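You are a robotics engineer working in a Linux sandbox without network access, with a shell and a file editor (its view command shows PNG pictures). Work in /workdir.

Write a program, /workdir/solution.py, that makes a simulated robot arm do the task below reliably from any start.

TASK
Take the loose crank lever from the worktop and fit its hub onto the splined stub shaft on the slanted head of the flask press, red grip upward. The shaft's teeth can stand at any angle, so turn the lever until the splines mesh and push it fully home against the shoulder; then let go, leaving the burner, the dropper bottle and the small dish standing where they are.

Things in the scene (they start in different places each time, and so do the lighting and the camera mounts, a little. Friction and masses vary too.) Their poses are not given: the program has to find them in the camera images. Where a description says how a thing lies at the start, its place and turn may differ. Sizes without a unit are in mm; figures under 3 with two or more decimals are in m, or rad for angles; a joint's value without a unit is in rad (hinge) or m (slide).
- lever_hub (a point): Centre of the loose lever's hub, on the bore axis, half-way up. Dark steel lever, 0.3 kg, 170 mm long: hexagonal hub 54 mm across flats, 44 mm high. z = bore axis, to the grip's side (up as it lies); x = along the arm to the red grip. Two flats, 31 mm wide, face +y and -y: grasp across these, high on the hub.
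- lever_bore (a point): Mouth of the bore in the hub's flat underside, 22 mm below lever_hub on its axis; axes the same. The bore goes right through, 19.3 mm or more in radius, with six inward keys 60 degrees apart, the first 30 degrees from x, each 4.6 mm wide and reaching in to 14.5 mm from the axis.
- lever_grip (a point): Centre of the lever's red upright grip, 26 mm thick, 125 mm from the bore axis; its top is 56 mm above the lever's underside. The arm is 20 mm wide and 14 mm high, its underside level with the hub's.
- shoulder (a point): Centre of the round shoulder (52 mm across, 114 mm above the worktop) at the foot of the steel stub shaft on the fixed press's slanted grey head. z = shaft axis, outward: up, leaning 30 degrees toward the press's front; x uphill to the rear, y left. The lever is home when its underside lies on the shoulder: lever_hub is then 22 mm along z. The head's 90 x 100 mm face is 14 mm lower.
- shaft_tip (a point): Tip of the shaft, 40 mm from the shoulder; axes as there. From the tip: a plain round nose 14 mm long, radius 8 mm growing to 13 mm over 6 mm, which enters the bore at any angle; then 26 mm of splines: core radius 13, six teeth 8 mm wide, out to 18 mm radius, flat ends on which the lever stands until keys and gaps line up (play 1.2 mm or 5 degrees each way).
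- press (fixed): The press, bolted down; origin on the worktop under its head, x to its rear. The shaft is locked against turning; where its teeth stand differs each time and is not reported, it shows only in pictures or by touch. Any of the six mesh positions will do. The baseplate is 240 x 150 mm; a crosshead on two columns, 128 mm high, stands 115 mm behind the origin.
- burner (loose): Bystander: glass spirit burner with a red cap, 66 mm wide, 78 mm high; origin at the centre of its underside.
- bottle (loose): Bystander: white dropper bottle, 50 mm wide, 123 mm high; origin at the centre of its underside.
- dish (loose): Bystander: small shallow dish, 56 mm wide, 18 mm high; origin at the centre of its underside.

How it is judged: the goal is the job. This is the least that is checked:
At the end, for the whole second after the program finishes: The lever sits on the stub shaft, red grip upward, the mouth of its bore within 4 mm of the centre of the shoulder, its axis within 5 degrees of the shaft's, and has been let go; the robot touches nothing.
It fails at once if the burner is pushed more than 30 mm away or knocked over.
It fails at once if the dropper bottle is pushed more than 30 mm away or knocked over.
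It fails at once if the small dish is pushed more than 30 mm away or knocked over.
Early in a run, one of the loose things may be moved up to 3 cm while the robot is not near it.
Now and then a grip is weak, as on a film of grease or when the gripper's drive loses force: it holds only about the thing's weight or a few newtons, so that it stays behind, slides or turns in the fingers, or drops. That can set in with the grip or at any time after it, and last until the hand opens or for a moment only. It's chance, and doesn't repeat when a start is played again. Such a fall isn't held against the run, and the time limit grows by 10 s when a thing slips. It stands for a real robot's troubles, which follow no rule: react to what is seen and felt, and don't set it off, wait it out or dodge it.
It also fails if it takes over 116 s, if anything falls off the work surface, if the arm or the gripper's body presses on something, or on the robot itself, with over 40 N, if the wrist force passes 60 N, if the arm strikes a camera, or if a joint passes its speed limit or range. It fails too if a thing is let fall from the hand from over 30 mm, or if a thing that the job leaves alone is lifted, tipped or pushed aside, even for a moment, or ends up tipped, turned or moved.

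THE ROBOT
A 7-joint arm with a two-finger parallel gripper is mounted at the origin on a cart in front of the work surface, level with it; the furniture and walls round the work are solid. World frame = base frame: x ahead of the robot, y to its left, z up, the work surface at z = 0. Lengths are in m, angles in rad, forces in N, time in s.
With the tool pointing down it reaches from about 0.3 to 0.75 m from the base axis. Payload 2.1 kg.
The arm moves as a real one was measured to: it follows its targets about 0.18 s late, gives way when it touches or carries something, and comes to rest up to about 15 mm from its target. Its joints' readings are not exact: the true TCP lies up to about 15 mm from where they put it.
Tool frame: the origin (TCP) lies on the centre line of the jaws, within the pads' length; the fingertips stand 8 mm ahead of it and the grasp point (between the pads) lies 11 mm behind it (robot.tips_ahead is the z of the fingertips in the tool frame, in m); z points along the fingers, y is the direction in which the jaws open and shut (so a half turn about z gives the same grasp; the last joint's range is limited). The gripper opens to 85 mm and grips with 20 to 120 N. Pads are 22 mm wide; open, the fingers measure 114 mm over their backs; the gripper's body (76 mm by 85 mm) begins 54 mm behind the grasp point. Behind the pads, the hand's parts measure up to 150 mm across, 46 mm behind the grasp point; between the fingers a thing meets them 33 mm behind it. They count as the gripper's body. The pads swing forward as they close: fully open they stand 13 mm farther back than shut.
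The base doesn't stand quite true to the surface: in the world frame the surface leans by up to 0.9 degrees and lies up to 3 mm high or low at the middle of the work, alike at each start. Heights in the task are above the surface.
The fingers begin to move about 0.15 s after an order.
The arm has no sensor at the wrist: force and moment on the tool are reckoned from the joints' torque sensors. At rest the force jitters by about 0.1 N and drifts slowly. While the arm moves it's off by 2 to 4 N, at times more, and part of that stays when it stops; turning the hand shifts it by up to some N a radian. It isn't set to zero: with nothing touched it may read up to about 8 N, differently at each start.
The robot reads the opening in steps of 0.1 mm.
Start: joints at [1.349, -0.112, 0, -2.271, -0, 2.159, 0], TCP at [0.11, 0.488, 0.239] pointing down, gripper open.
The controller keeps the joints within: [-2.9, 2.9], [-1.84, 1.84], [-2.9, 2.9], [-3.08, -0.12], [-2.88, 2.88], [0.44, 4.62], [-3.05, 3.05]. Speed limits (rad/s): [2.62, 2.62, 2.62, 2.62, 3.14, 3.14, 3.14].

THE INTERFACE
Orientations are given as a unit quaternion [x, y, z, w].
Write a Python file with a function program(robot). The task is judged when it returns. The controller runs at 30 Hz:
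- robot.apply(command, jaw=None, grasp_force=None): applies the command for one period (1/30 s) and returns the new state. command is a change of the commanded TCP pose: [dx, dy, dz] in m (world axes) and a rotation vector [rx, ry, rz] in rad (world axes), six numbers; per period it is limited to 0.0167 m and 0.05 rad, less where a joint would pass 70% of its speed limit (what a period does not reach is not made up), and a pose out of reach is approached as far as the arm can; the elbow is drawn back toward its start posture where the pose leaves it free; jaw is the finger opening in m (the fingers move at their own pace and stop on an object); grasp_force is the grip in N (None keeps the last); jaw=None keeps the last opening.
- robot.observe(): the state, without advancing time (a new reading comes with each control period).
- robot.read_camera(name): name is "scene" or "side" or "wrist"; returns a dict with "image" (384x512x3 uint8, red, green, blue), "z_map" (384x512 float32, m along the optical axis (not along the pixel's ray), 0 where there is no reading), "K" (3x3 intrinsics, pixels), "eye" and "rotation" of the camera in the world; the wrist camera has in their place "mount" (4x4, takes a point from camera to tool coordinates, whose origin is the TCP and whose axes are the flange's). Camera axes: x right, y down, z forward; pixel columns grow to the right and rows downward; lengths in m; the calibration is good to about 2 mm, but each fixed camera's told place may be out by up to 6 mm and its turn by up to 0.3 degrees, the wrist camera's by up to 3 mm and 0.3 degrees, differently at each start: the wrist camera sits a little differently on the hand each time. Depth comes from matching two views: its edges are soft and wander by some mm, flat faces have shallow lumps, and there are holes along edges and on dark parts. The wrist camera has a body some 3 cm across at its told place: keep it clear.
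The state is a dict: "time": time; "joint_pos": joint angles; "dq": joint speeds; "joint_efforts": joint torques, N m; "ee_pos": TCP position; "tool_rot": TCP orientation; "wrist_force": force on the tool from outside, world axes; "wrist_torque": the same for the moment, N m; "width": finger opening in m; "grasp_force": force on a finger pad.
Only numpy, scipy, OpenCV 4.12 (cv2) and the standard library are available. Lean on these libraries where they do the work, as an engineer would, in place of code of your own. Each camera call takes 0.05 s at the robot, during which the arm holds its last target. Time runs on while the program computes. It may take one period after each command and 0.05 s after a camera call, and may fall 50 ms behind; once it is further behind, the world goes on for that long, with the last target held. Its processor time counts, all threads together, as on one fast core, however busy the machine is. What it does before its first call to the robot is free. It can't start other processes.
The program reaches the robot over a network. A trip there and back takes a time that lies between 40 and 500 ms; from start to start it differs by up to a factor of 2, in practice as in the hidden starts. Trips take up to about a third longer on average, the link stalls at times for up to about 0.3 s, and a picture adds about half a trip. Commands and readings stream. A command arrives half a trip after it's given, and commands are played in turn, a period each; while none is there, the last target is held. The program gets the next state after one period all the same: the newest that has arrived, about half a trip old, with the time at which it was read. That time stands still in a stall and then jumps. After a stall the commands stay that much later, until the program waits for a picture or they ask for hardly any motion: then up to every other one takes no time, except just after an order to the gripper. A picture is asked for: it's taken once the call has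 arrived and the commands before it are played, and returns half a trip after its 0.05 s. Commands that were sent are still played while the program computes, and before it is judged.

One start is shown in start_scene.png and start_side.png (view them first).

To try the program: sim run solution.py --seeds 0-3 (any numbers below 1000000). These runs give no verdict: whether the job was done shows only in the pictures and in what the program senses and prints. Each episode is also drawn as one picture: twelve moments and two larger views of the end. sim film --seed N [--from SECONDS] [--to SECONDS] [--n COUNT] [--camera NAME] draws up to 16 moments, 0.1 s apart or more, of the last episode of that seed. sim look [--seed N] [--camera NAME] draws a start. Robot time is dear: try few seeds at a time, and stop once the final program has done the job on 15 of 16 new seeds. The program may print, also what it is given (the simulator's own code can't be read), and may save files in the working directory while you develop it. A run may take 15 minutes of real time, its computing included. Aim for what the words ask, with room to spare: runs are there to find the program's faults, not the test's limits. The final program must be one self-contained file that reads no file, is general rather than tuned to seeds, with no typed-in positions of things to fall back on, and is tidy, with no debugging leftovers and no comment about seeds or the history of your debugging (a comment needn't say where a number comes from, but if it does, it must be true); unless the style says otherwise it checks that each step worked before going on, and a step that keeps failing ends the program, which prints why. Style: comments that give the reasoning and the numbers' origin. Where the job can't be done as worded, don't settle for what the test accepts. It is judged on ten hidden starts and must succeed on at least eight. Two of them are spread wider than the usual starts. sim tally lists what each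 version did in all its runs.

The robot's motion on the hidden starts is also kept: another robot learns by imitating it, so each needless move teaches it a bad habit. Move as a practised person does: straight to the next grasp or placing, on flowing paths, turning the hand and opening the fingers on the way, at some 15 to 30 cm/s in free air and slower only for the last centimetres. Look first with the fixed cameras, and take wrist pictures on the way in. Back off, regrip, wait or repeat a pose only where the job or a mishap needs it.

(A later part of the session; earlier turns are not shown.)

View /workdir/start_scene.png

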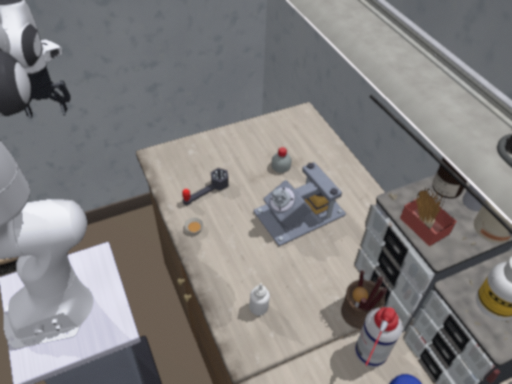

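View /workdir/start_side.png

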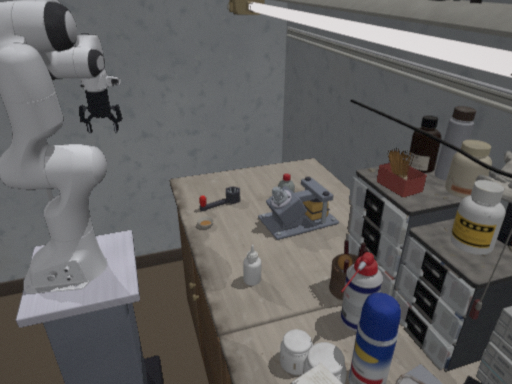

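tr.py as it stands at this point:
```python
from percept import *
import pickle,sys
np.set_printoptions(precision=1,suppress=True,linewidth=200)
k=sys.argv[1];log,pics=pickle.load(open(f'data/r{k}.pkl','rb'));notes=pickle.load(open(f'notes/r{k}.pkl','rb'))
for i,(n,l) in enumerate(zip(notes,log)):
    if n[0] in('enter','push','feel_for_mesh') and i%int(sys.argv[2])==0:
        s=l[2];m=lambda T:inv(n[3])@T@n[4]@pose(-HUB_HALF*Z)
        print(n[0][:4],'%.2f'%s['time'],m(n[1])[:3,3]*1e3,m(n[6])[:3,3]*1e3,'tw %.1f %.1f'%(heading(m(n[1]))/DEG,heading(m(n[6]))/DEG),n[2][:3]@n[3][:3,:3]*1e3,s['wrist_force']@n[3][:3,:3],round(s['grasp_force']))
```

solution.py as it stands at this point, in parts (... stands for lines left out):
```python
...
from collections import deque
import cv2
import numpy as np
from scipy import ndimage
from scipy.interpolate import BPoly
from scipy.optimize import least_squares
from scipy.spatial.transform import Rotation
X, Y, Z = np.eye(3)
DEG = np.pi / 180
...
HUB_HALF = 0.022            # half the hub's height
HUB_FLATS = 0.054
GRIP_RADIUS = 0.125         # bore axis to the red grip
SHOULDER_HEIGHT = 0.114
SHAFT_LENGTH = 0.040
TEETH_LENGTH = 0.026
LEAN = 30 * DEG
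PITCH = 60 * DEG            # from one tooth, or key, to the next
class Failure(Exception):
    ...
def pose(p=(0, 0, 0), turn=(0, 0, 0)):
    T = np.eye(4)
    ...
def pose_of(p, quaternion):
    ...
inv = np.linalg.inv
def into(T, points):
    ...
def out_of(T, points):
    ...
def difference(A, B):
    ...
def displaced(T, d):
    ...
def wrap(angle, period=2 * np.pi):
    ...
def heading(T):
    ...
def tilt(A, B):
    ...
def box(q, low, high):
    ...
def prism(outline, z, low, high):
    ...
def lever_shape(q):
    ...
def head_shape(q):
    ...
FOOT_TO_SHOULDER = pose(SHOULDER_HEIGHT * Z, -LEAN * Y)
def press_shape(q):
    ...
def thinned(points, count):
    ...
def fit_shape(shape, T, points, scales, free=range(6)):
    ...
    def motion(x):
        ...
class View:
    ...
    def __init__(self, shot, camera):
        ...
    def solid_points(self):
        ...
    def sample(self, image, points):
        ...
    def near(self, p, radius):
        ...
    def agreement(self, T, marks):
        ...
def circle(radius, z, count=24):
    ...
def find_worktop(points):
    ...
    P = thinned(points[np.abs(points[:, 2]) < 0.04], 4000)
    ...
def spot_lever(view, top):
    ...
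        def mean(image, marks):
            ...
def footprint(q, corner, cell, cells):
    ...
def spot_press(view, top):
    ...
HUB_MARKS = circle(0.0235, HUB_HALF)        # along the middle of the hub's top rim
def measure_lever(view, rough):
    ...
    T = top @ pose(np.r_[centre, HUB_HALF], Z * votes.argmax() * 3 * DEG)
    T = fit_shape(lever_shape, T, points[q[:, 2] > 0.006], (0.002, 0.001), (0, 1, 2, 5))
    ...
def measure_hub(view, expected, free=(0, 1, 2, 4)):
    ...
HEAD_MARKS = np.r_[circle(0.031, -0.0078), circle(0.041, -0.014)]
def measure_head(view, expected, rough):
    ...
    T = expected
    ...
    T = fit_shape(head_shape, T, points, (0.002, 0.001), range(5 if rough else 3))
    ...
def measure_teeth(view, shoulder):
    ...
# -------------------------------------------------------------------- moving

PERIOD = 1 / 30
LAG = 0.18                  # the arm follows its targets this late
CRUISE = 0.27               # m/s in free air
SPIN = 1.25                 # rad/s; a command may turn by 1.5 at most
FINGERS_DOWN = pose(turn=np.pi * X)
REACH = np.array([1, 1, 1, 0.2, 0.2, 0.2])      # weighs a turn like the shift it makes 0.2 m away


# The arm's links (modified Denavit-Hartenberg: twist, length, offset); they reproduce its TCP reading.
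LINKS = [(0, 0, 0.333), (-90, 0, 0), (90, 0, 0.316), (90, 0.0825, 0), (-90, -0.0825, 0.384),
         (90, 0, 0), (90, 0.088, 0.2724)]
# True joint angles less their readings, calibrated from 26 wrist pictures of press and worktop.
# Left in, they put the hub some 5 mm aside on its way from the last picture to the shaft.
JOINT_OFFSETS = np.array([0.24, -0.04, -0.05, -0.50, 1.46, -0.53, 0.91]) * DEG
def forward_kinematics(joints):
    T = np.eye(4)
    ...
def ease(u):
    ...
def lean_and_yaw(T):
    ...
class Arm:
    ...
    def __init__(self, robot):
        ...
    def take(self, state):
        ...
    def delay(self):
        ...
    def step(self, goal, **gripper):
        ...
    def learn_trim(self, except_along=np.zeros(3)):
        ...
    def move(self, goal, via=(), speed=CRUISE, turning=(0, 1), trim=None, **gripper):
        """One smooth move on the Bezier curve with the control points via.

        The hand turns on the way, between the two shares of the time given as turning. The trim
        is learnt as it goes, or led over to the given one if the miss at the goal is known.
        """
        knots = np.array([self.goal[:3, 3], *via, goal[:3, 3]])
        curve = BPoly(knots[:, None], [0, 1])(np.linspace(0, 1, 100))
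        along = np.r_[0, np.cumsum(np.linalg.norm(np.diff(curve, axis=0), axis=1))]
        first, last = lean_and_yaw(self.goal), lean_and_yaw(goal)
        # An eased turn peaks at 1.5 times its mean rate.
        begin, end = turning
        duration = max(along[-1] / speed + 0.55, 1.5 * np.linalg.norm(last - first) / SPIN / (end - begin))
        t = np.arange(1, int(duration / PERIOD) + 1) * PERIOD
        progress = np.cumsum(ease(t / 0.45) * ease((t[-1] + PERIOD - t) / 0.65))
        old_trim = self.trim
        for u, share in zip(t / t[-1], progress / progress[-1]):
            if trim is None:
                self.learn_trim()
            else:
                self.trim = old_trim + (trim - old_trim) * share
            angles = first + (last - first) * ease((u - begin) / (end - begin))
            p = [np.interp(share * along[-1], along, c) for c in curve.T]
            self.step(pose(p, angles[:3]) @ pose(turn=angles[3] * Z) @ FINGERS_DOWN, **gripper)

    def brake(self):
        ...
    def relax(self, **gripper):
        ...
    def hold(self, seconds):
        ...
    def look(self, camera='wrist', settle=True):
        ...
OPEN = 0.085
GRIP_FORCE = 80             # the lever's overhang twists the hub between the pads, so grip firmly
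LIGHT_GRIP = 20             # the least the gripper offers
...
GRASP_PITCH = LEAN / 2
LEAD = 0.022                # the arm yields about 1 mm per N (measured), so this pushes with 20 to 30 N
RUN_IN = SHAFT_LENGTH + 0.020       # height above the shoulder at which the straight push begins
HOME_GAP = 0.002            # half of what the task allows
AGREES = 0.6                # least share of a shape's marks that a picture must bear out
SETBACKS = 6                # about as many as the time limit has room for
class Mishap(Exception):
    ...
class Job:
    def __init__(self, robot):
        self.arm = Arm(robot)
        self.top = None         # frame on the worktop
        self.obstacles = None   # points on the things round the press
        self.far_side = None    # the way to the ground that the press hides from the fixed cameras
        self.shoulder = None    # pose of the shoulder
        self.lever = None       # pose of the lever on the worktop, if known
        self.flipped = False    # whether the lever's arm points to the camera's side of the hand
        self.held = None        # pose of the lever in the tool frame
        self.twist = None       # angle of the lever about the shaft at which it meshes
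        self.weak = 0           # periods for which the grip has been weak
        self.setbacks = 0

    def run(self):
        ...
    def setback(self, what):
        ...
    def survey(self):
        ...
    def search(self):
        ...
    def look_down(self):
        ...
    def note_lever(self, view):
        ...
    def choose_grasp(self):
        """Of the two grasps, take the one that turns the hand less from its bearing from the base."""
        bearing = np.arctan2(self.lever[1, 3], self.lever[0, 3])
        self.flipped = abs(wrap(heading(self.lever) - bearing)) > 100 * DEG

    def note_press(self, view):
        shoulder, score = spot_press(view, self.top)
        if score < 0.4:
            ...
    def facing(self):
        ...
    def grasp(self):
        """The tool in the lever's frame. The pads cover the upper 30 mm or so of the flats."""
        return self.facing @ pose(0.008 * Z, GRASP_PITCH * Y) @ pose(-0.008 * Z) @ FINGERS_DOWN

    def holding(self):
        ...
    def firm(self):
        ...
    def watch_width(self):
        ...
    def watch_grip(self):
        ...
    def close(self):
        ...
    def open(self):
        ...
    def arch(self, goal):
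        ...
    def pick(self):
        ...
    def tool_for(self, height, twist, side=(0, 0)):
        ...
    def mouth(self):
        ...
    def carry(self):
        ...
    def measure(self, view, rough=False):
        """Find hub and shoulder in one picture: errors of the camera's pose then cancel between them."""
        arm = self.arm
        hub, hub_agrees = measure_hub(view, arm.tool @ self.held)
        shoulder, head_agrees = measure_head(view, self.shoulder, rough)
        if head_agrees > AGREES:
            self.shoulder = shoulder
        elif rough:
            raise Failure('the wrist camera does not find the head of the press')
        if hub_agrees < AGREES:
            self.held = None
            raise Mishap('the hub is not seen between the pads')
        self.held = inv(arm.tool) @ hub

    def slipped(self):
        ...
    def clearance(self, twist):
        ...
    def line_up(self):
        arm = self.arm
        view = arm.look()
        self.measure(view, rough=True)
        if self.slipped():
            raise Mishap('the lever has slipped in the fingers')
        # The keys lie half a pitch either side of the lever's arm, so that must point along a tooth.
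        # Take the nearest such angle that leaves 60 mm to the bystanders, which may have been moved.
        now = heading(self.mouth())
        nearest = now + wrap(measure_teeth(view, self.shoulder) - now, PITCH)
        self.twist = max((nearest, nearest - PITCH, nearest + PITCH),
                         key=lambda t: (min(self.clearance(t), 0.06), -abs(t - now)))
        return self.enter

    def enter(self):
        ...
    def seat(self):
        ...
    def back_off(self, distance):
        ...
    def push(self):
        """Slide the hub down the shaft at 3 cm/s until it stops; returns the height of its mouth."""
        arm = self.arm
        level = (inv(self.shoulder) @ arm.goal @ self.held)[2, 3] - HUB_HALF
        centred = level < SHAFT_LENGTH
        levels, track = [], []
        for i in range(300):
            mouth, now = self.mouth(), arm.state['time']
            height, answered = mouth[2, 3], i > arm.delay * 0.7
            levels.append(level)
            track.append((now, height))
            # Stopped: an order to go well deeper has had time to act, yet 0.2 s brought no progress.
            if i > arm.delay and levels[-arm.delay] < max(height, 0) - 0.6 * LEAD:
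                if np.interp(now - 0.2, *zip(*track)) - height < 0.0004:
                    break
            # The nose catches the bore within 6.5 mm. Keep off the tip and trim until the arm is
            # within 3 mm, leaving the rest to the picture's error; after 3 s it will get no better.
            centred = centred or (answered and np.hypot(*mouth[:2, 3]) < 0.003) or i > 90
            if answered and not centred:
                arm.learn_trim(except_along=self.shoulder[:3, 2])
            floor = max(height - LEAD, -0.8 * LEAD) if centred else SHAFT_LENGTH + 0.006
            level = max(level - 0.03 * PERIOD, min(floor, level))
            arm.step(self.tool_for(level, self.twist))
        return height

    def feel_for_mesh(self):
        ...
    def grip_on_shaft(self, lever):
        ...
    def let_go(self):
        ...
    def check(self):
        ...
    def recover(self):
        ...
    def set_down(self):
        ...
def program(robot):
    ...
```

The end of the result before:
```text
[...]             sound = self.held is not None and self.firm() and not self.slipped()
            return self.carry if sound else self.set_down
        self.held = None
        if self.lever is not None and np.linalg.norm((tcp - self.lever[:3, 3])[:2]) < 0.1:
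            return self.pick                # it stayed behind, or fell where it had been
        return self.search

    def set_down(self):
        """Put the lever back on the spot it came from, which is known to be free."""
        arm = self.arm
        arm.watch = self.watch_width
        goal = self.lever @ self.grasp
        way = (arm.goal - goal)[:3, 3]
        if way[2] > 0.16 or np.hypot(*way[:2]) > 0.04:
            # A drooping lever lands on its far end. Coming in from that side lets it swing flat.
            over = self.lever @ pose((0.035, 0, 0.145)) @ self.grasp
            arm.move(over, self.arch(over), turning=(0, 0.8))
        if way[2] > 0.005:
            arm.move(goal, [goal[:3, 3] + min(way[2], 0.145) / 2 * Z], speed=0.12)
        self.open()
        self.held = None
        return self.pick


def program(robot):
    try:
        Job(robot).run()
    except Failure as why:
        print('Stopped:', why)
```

```bash
cd /workdir; cat > reach.py <<'E'
exec(open('pop.py').read().split('def run')[0])
for pitch in(15,8):
 for r in(.3,.34,.62,.66,.69,.72,.75):
  row=''
  for rel in(-100,-50,0,50,100):
    az=35*DEG;L=pose((r*np.cos(az),r*np.sin(az),.022),(az+rel*DEG)*Z);G=pose(turn=pitch*DEG*Y)@FINGERS_DOWN
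    T=[fk(Q0)[0],L@pose((.015,0,.068))@G,L@G,L@pose(.15*Z)@G];q=Q0;o=[]
    for k in range(3): q=seg(q,T[k],T[k+1],(40,15,20)[k],o)
    o=np.array(o);row+='| q4 %4.0f..%4.0f q7 %4.0f s%.2f '%(o[39:,3].min()/DEG,o[39:,3].max()/DEG,o[39,6]/DEG,o[:,8].min())
  print(pitch,r,row)
E
OMP_NUM_THREADS=1 python3 reach.py
```

```text
15 0.3 | q4 -174..-170 q7   73 s0.05 | q4 -165..-160 q7   34 s0.12 | q4 -161..-156 q7    2 s0.17 | q4 -164..-160 q7  -28 s0.17 | q4 -173..-170 q7  -62 s0.08 
15 0.34 | q4 -167..-164 q7   71 s0.08 | q4 -158..-154 q7   33 s0.15 | q4 -154..-150 q7    1 s0.19 | q4 -158..-154 q7  -30 s0.20 | q4 -166..-164 q7  -63 s0.10 
15 0.62 | q4 -113..-111 q7   74 s0.18 | q4  -99.. -96 q7   34 s0.16 | q4  -92.. -87 q7   -4 s0.14 | q4  -99.. -96 q7  -42 s0.15 | q4 -114..-111 q7  -82 s0.18 
15 0.66 | q4 -103..-101 q7   76 s0.17 | q4  -87.. -83 q7   36 s0.13 | q4  -79.. -73 q7   -3 s0.11 | q4  -88.. -84 q7  -43 s0.13 | q4 -104..-101 q7  -84 s0.17 
15 0.69 | q4  -95.. -93 q7   77 s0.15 | q4  -77.. -72 q7   38 s0.11 | q4  -67.. -59 q7   -3 s0.08 | q4  -77.. -73 q7  -44 s0.11 | q4  -96.. -93 q7  -86 s0.15 
15 0.72 | q4  -86.. -84 q7   79 s0.13 | q4  -65.. -58 q7   40 s0.08 | q4  -49.. -19 q7   -1 s0.00 | q4  -65.. -58 q7  -45 s0.08 | q4  -87.. -84 q7  -87 s0.13 
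15 0.75 | q4  -76.. -73 q7   82 s0.11 | q4  -45.. -15 q7   43 s0.00 | q4 -123.. 141 q7    0 s0.00 | q4  -28..  -9 q7  -46 s0.00 | q4  -77.. -73 q7  -88 s0.11 
8 0.3 | q4 -175..-170 q7   84 s0.05 | q4 -169..-165 q7   42 s0.10 | q4 -167..-162 q7    4 s0.15 | q4 -169..-165 q7  -33 s0.15 | q4 -174..-170 q7  -73 s0.07 
8 0.34 | q4 -168..-164 q7   84 s0.07 | q4 -162..-158 q7   41 s0.13 | q4 -160..-156 q7    2 s0.17 | q4 -162..-158 q7  -35 s0.18 | q4 -167..-164 q7  -75 s0.10 
8 0.62 | q4 -113..-110 q7   83 s0.18 | q4 -105..-102 q7   38 s0.17 | q4 -102.. -98 q7   -4 s0.16 | q4 -106..-102 q7  -46 s0.17 | q4 -113..-110 q7  -91 s0.18 
8 0.66 | q4 -103..-100 q7   84 s0.16 | q4  -95.. -91 q7   39 s0.15 | q4  -91.. -86 q7   -4 s0.13 | q4  -95.. -91 q7  -47 s0.15 | q4 -103..-101 q7  -92 s0.16 
8 0.69 | q4  -95.. -92 q7   84 s0.15 | q4  -85.. -82 q7   40 s0.13 | q4  -81.. -75 q7   -3 s0.11 | q4  -86.. -82 q7  -47 s0.13 | q4  -95.. -92 q7  -93 s0.15 
8 0.72 | q4  -86.. -83 q7   86 s0.13 | q4  -75.. -70 q7   41 s0.10 | q4  -69.. -61 q7   -3 s0.08 | q4  -75.. -70 q7  -47 s0.10 | q4  -86.. -83 q7  -93 s0.13 
8 0.75 | q4  -75.. -72 q7   87 s0.11 | q4  -61.. -54 q7   43 s0.07 | q4  -53.. -36 q7   -2 s0.02 | q4  -61.. -55 q7  -48 s0.07 | q4  -76.. -72 q7  -94 s0.11
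```

```bash
cd /workdir; python3 - <<'E'
def rep(a,b):
    global s
    assert s.count(a)==1,(s.count(a),a)
    s=s.replace(a,b)
s=open('job.py').read()
rep('''> 100 * DEG

    def note_press''','''> 100 * DEG
        # Pitching the hand puts the wrist farther out, which the arm cannot afford near full reach.
        self.pitch = GRASP_PITCH * np.interp(np.hypot(*self.lever[:2, 3]), (0.68, 0.75), (1, 0.25))

    def note_press''')
rep("pose(0.008 * Z, GRASP_PITCH * Y)","pose(0.008 * Z, self.pitch * Y)")
rep("        self.held = None        # pose","        self.pitch = GRASP_PITCH\n        self.held = None        # pose")
rep('''        hub, hub_agrees = measure_hub(view, arm.tool @ self.held)
        shoulder, head_agrees = measure_head(view, self.shoulder, rough)
        if head_agrees > AGREES:
            self.shoulder = shoulder
        elif rough:
            raise Failure('the wrist camera does not find the head of the press')
        if hub_agrees < AGREES:
            self.held = None
            raise Mishap('the hub is not seen between the pads')
        self.held = inv(arm.tool) @ hub
''','''        hub, agrees = measure_hub(view, arm.tool @ self.held)
        if agrees < AGREES:
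            self.held = None
            raise Mishap('the hub is not seen between the pads')
        self.held = inv(arm.tool) @ hub
        if rough and self.slipped():
            raise Mishap('the lever has slipped in the fingers')
        shoulder, agrees = measure_head(view, self.shoulder, rough)
        if agrees > AGREES:
            self.shoulder = shoulder
        elif rough:
            raise Failure('the wrist camera does not find the head of the press')
''')
rep('''        if self.slipped():
            raise Mishap('the lever has slipped in the fingers')
        # The keys''','''        # The keys''')
rep('''        levels, track = [], []
''','''        axis, at_rest = self.shoulder[:3, 2], arm.state['wrist_force']
        levels, track = [], []
''')
rep('''            # Stopped: an order to go well deeper has had time to act, yet 0.2 s brought no progress.
            if i > arm.delay and levels[-arm.delay] < max(height, 0) - 0.6 * LEAD:
                if np.interp(now - 0.2, *zip(*track)) - height < 0.0004:
                    break
''','''            # Stopped: an order to go well deeper has had time to act, yet there is no progress.
            # Sticking joints or a stalled link look the same for a while, so it takes longer to be
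            # sure unless the force rises past the 4 N by which its reading can be off.
            patience = 0.2 if (arm.state['wrist_force'] - at_rest) @ axis > 6 else 0.9
            if i > arm.delay and levels[-arm.delay] < max(height, 0) - 0.6 * LEAD:
                if np.interp(now - patience, *zip(*track), left=np.inf) - height < 0.0004:
                    break
''')
rep("except_along=self.shoulder[:3, 2]","except_along=axis")
open('job.py','w').write(s)
s=open('motion.py').read()
rep('''        # An eased turn peaks at 1.5 times its mean rate.
        begin, end = turning
''','''        begin, end = turning
        # The two speed ramps below cost 0.55 s; an eased turn peaks at 1.5 times its mean rate.
''')
rep("0.2 m away\n\n\n","0.2 m away\n\n")
open('motion.py','w').write(s)
E
cat percept.py motion.py job.py > solution.py; sim run solution.py --seeds 200-207
```

```text
seed 200: ran (20.61 s, 0.49 s of it while the program computed)
  peaks (forces smoothed over 0.04 s; joint_speed as a share of its limit): {'wrist_N': 14.53, 'joint_speed': 0.38}
  printed:
    The lever is home: 0.5 mm from the shoulder, 0.3 degrees off.
seed 201: ran (22.73 s, 0.65 s of it while the program computed)
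  peaks (forces smoothed over 0.04 s; joint_speed as a share of its limit): {'wrist_N': 18.9, 'joint_speed': 0.47}
  printed:
    The lever is home: 0.3 mm from the shoulder, 0.4 degrees off.
seed 202: ran (21.04 s, 1.02 s of it while the program computed)
  peaks (forces smoothed over 0.04 s; joint_speed as a share of its limit): {'wrist_N': 15.65, 'joint_speed': 0.24}
  printed:
    The lever is home: 0.3 mm from the shoulder, 0.2 degrees off.
seed 203: ran (21.6 s, 0.76 s of it while the program computed)
  peaks (forces smoothed over 0.04 s; joint_speed as a share of its limit): {'wrist_N': 11.93, 'joint_speed': 0.21}
  printed:
    The lever is home: 0.1 mm from the shoulder, 0.1 degrees off.
seed 204: ran (23.23 s, 0.61 s of it while the program computed)
  peaks (forces smoothed over 0.04 s; joint_speed as a share of its limit): {'wrist_N': 9.63, 'joint_speed': 0.26}
  printed:
    The lever is home: 0.1 mm from the shoulder, 0.6 degrees off.
seed 205: ran (19.77 s, 0.72 s of it while the program computed)
  peaks (forces smoothed over 0.04 s; joint_speed as a share of its limit): {'wrist_N': 14.82, 'joint_speed': 0.24}
  printed:
    The lever is home: 0.3 mm from the shoulder, 0.5 degrees off.
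seed 206: ran (21.12 s, 0.84 s of it while the program computed)
  peaks (forces smoothed over 0.04 s; joint_speed as a share of its limit): {'wrist_N': 9.08, 'joint_speed': 0.23}
  printed:
    Setback: the grip went weak
    The lever is home: -0.1 mm from the shoulder, 0.2 degrees off.
seed 207: ran (21.39 s, 0.86 s of it while the program computed)
  peaks (forces smoothed over 0.04 s; joint_speed as a share of its limit): {'wrist_N': 13.02, 'joint_speed': 0.24}
  printed:
    The lever is home: 0.1 mm from the shoulder, 0.2 degrees off.
seed 200 drawn, picture: /workdir/pics/film_52_200.png
seed 201 drawn, picture: /workdir/pics/film_52_201.png
seed 202 drawn, picture: /workdir/pics/film_52_202.png
seed 203 drawn, picture: /workdir/pics/film_52_203.png
seed 204 drawn, picture: /workdir/pics/film_52_204.png
seed 205 drawn, picture: /workdir/pics/film_52_205.png
seed 206 drawn, picture: /workdir/pics/film_52_206.png
seed 207 drawn, picture: /workdir/pics/film_52_207.png
8 run
```

```bash
cd /workdir; sim run solution.py --seeds 208-215 | grep -v drawn; sim tally; python3 -c "
import cv2,glob,numpy as np
ims=[cv2.resize(cv2.imread(sorted(glob.glob(f'pics/film_*_{s}.png'))[-1])[675:],None,fx=.5,fy=.5,interpolation=3) for s in range(200,216)]
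cv2.imwrite('t.png',np.vstack([np.hstack(ims[i*3:i*3+3]) if i<5 else np.hstack([ims[15],ims[15]*0,ims[15]*0]) for i in range(6)]))"
```

View /workdir/t.png

```text
seed 208: ran (21.39 s, 0.71 s of it while the program computed)
  peaks (forces smoothed over 0.04 s; joint_speed as a share of its limit): {'wrist_N': 11.02, 'joint_speed': 0.26}
  printed:
    The lever is home: 0.3 mm from the shoulder, 0.6 degrees off.
seed 209: ran (22.87 s, 0.92 s of it while the program computed)
  peaks (forces smoothed over 0.04 s; joint_speed as a share of its limit): {'wrist_N': 9.01, 'joint_speed': 0.36}
  printed:
    The lever is home: -0.2 mm from the shoulder, 0.2 degrees off.
seed 210: ran (19.86 s, 0.49 s of it while the program computed)
  peaks (forces smoothed over 0.04 s; joint_speed as a share of its limit): {'wrist_N': 12.81, 'joint_speed': 0.24}
  printed:
    The lever is home: 0.1 mm from the shoulder, 0.3 degrees off.
seed 211: ran (23.65 s, 0.78 s of it while the program computed)
  peaks (forces smoothed over 0.04 s; joint_speed as a share of its limit): {'wrist_N': 10.45, 'joint_speed': 0.44}
  printed:
    The lever is home: -0.0 mm from the shoulder, 0.2 degrees off.
seed 212: ran (19.71 s, 0.33 s of it while the program computed)
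  peaks (forces smoothed over 0.04 s; joint_speed as a share of its limit): {'wrist_N': 10.54, 'joint_speed': 0.21}
  printed:
    The lever is home: 0.1 mm from the shoulder, 0.4 degrees off.
seed 213: ran (21.3 s, 0.39 s of it while the program computed)
  peaks (forces smoothed over 0.04 s; joint_speed as a share of its limit): {'wrist_N': 11.49, 'joint_speed': 0.21}
  printed:
    The lever is home: 0.2 mm from the shoulder, 0.3 degrees off.
seed 214: ran (20.88 s, 0.47 s of it while the program computed)
  peaks (forces smoothed over 0.04 s; joint_speed as a share of its limit): {'wrist_N': 12.51, 'joint_speed': 0.35}
  printed:
    The lever is home: 0.2 mm from the shoulder, 0.3 degrees off.
seed 215: ran (22.75 s, 0.55 s of it while the program computed)
  peaks (forces smoothed over 0.04 s; joint_speed as a share of its limit): {'wrist_N': 12.71, 'joint_speed': 0.24}
  printed:
    The lever is home: -0.3 mm from the shoulder, 0.4 degrees off.
8 run
versions 1-2: 2 runs
version 3, probe2.py: 1 runs, on seeds 0; peak wrist force 1 N, highest fall 0 mm, largest shift of a thing to be left alone 0 mm
version 4, dev.py: 1 runs, on seeds 0; peak wrist force 53 N, highest fall 0 mm, largest shift of a thing to be left alone 0 mm
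version 5, dev.py: 2 runs, on seeds 0,4; peak wrist force 62 N, highest fall 0 mm, largest shift of a thing to be left alone 0 mm
version 6, dev.py: 2 runs, on seeds 2,4; peak wrist force 15 N, highest fall 0 mm, largest shift of a thing to be left alone 0 mm
version 7, dev.py: 4 runs, on seeds 7,13,15,21; peak wrist force 60 N, highest fall 0 mm, largest shift of a thing to be left alone 0 mm
version 8, grab.py: 24 runs, on seeds 100-123; peak wrist force 0 N, highest fall 0 mm, largest shift of a thing to be left alone 0 mm
version 9, dev.py: 4 runs, on seeds 7,21,115,122; peak wrist force 32 N, highest fall 0 mm, largest shift of a thing to be left alone 2 mm
version 10, devA.py: 1 runs, on seeds 102; peak wrist force 27 N, highest fall 0 mm, largest shift of a thing to be left alone 0 mm
version 11, devB.py: 1 runs, on seeds 107; peak wrist force 26 N, highest fall 0 mm, largest shift of a thing to be left alone 0 mm
version 12, devA.py: 1 runs, on seeds 110; peak wrist force 12 N, highest fall 0 mm, largest shift of a thing to be left alone 0 mm
version 13, devA.py: 1 runs, on seeds 113; peak wrist force 14 N, highest fall 0 mm, largest shift of a thing to be left alone 0 mm
version 14, solution.py as it stands: 16 runs, on seeds 200-215; peak wrist force 19 N, highest fall 0 mm, largest shift of a thing to be left alone 0 mm
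```

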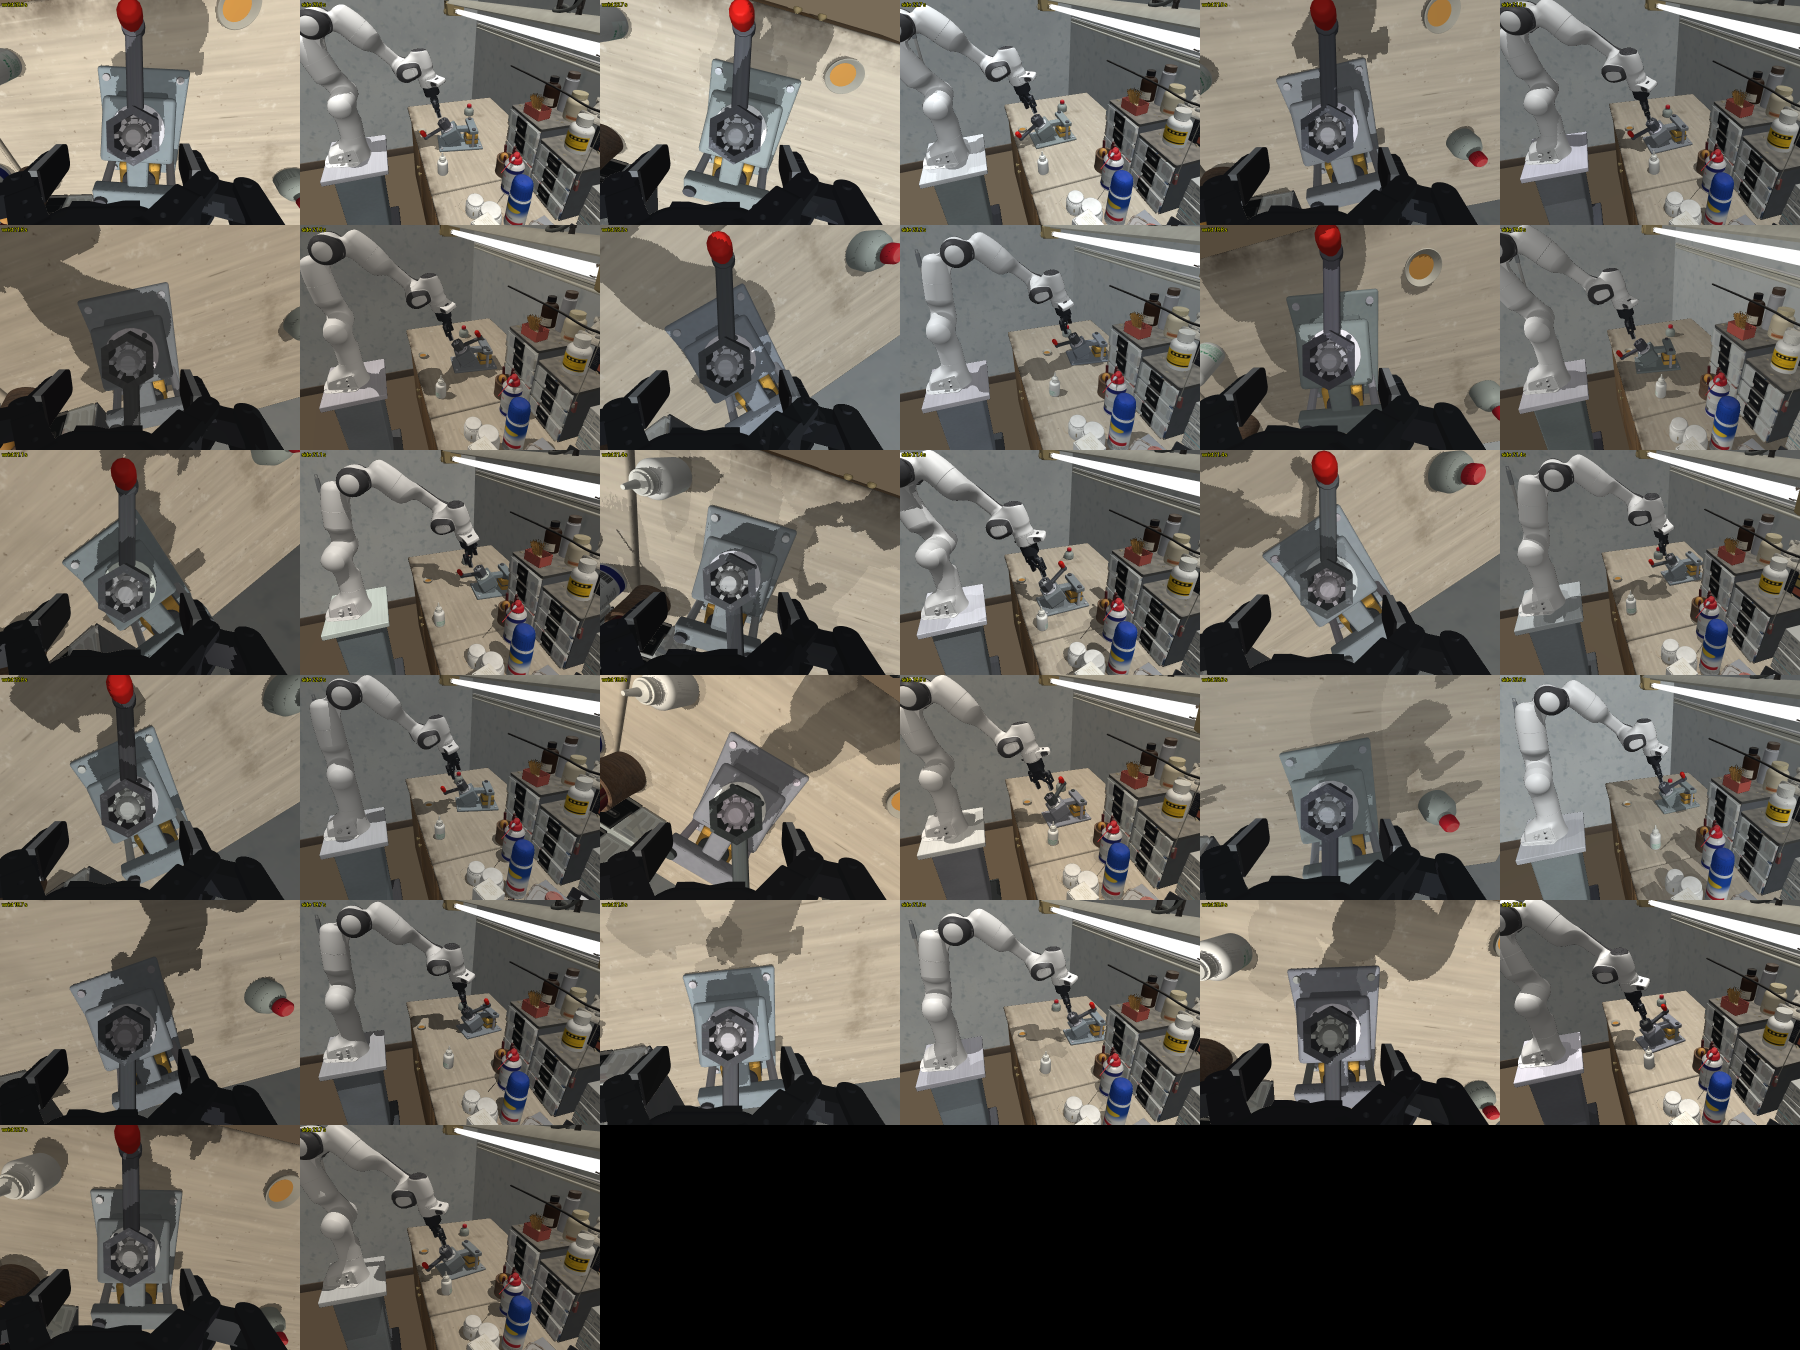

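```bash
cd /workdir; cat percept.py motion.py job.py | cmp - solution.py && echo same; cat > dish.py <<'E'
exec(open('solution.py').read())
import pickle
np.set_printoptions(precision=1,suppress=True,linewidth=200)
ims=[]
for k in (13,12,11,14):
    log,pics=pickle.load(open(f'data/r{k}.pkl','rb'));notes=pickle.load(open(f'notes/r{k}.pkl','rb'))
    c=pics[0][1];v=View(c,pose_of(c['eye'],c['rotation']));L,_=spot_lever(v,find_worktop(v.near(.55*X,.45)))
    _,c,s=pics[1];q=s['joint_pos'];v=View(c,forward_kinematics(q+JOINT_OFFSETS)@c['mount']);L=measure_lever(v,L);ims.append(c['image'][:,:,::-1])
    i0=next(i for i,l in enumerate(log) if l[2]['grasp_force']>50)+3
    H=inv(notes[i0][6])@L;print(k,'tool at closing, in lever frame',into(L,notes[i0-8][6][:3,3])*1e3,'yaw err %.1f'%(wrap(heading(inv(L)@notes[i0-8][6]),np.pi)/DEG))
    for i in range(i0,i0+45,3):
        T=inv(L)@notes[i][6]@H;g=out_of(T,np.array([.125,0,-.022]))-[.125,0,-.022]
        if 0.0005<np.abs(g).max() and g[2]<.06:print('   %.2f grip end'%log[i][2]['time'],g*1e3,'hub',T[:3,3]*1e3,round(log[i][2]['grasp_force']))
cv2.imwrite('t.png',np.hstack(ims))
E
python3 dish.py; sim film --seed 21 --from 6 --to 8.2 --n 12 --camera wrist
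```

View /workdir/t.png

```text
same
13 tool at closing, in lever frame [-1.1  3.7  3.5] yaw err -0.1
   7.88 grip end [ 0.   0.6 -0.2] hub [ 0.   0.  -0.2] 88
   7.97 grip end [ 0.1  0.6 -0.3] hub [ 0.1  0.  -0.3] 88
   8.05 grip end [ 0.1  0.7 -0.3] hub [ 0.1  0.1 -0.2] 88
   8.15 grip end [ 0.   0.7 -0.2] hub [ 0.1  0.1 -0.1] 88
   8.29 grip end [-1.3  1.6  2.9] hub [-1.2  1.1  3.7] 87
   8.36 grip end [-2.3  1.7 13. ] hub [-2.1  1.4 14. ] 87
   8.46 grip end [-2.7  1.3 23.9] hub [-2.5  1.3 25.1] 87
   8.55 grip end [-3.2  0.4 44.4] hub [-2.9  0.7 46. ] 87
12 tool at closing, in lever frame [-0.8  4.1  2.5] yaw err -0.1
   6.92 grip end [ 0.5 -0.5 -1.1] hub [ 0.5 -0.5 -1.3] 87
   7.02 grip end [ 0.4 -0.3 -1.1] hub [ 0.4 -0.4 -1.3] 87
   7.13 grip end [ 0.6 -0.2 -1.2] hub [ 0.5 -0.4 -1.3] 88
   7.23 grip end [ 0.5 -0.1 -1.2] hub [ 0.5 -0.4 -1.4] 88
   7.33 grip end [ 0.6 -0.  -1.2] hub [ 0.6 -0.4 -1.4] 74
   7.39 grip end [ 0.6  0.  -1.3] hub [ 0.6 -0.4 -1.4] 74
   7.54 grip end [ 0.6  0.1 -1.3] hub [ 0.6 -0.3 -1.4] 74
   7.64 grip end [ 0.6  0.2 -1.3] hub [ 0.6 -0.3 -1.4] 74
   7.74 grip end [ 0.5  0.2 -1.2] hub [ 0.5 -0.3 -1.3] 74
   7.81 grip end [ 0.5  0.2 -1.2] hub [ 0.5 -0.2 -1.2] 73
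   7.91 grip end [ 0.2  0.4 -0.5] hub [ 0.3 -0.1 -0.4] 73
   7.98 grip end [-0.7  0.6  4.5] hub [-0.6  0.3  5.1] 71
   8.08 grip end [-1.3  0.3 13. ] hub [-1.2  0.2 13.8] 91
   8.23 grip end [-2.1 -0.4 29.5] hub [-1.9 -0.2 30.6] 91
11 tool at closing, in lever frame [2.9 3.  3.6] yaw err -1.7
   7.05 grip end [ 0.2  0.7 -1.4] hub [ 0.2  0.5 -1.6] 88
   7.10 grip end [ 0.1  0.7 -1.2] hub [ 0.   0.3 -1.5] 88
   7.17 grip end [ 0.2  0.8 -1.2] hub [ 0.1  0.3 -1.5] 88
   7.30 grip end [ 0.3  1.  -1.1] hub [ 0.3  0.3 -1.5] 88
   7.41 grip end [ 0.4  1.3 -1.1] hub [ 0.3  0.3 -1.5] 88
   7.53 grip end [ 0.5  1.5 -1. ] hub [ 0.4  0.3 -1.5] 88
   7.66 grip end [ 0.5  1.8 -0.9] hub [ 0.5  0.1 -1.4] 88
   7.75 grip end [-0.2  1.1  0.7] hub [-0.2 -1.2  0.6] 88
   7.85 grip end [-0.9 -0.1  9. ] hub [-0.9 -2.9  8.9] 88
   7.95 grip end [-1.5 -1.1 28.3] hub [-1.5 -4.9 28. ] 88
   8.04 grip end [-2.8 -1.2 52.8] hub [-2.7 -5.6 52.7] 88
14 tool at closing, in lever frame [-0.3 -3.1  1.3] yaw err -0.3
   7.45 grip end [-0.4 -0.4 -1.2] hub [-0.3 -0.3 -1. ] 88
   7.55 grip end [-0.3 -0.1 -1.3] hub [-0.2  0.1 -0.9] 89
   7.67 grip end [-0.4 -0.1 -1.4] hub [-0.3  0.1 -0.9] 89
   7.78 grip end [-0.4 -0.  -1.4] hub [-0.3  0.1 -0.8] 89
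   7.88 grip end [-0.4  0.  -1.4] hub [-0.3  0.2 -0.8] 89
   7.97 grip end [-0.5  0.1 -1.4] hub [-0.4  0.3 -0.9] 89
   8.06 grip end [-0.5  0.1 -1.4] hub [-0.4  0.3 -0.9] 88
   8.16 grip end [-0.6  0.2 -1.5] hub [-0.5  0.3 -0.9] 32
   8.29 grip end [-1.1  0.4 -1.7] hub [-1.   0.3 -1. ] 25
   8.38 grip end [-1.   1.6  0.2] hub [-0.9  1.4  0.6] 23
   8.47 grip end [-1.1  3.3  6.9] hub [-1.1  3.   7.1] 92
   8.60 grip end [-1.9  5.8 23. ] hub [-1.8  5.1 23.4] 92
   8.70 grip end [-2.6  9.3 54.8] hub [-2.5  8.2 55.5] 92
picture: /workdir/pics/part_2_21.png
```

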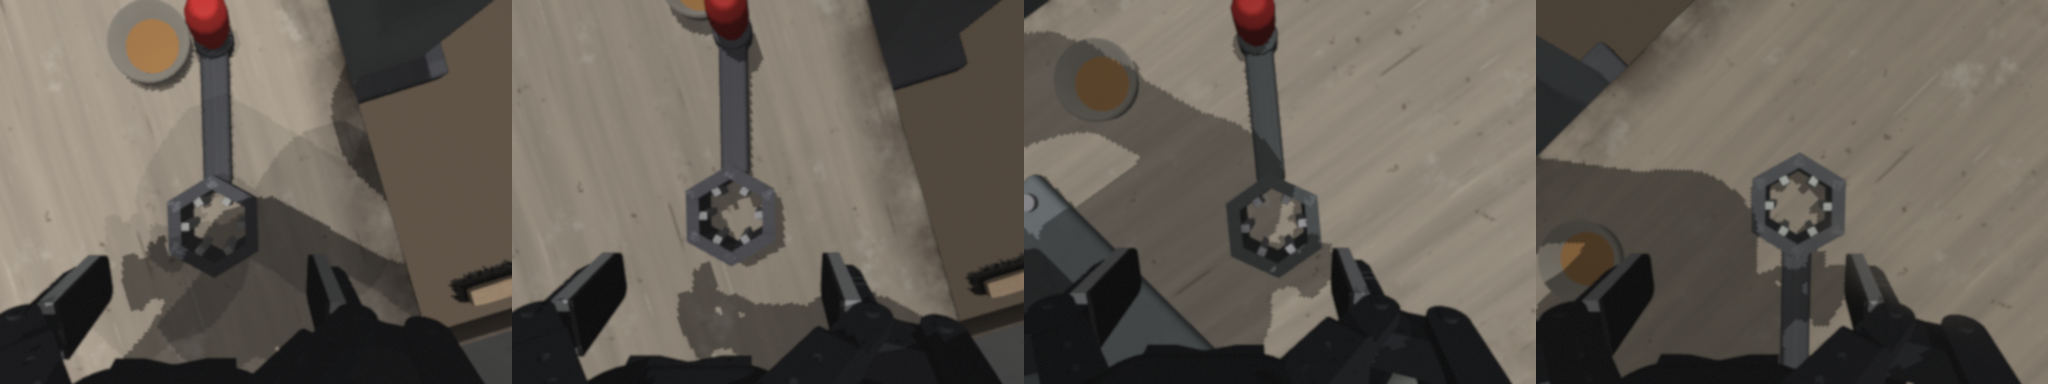

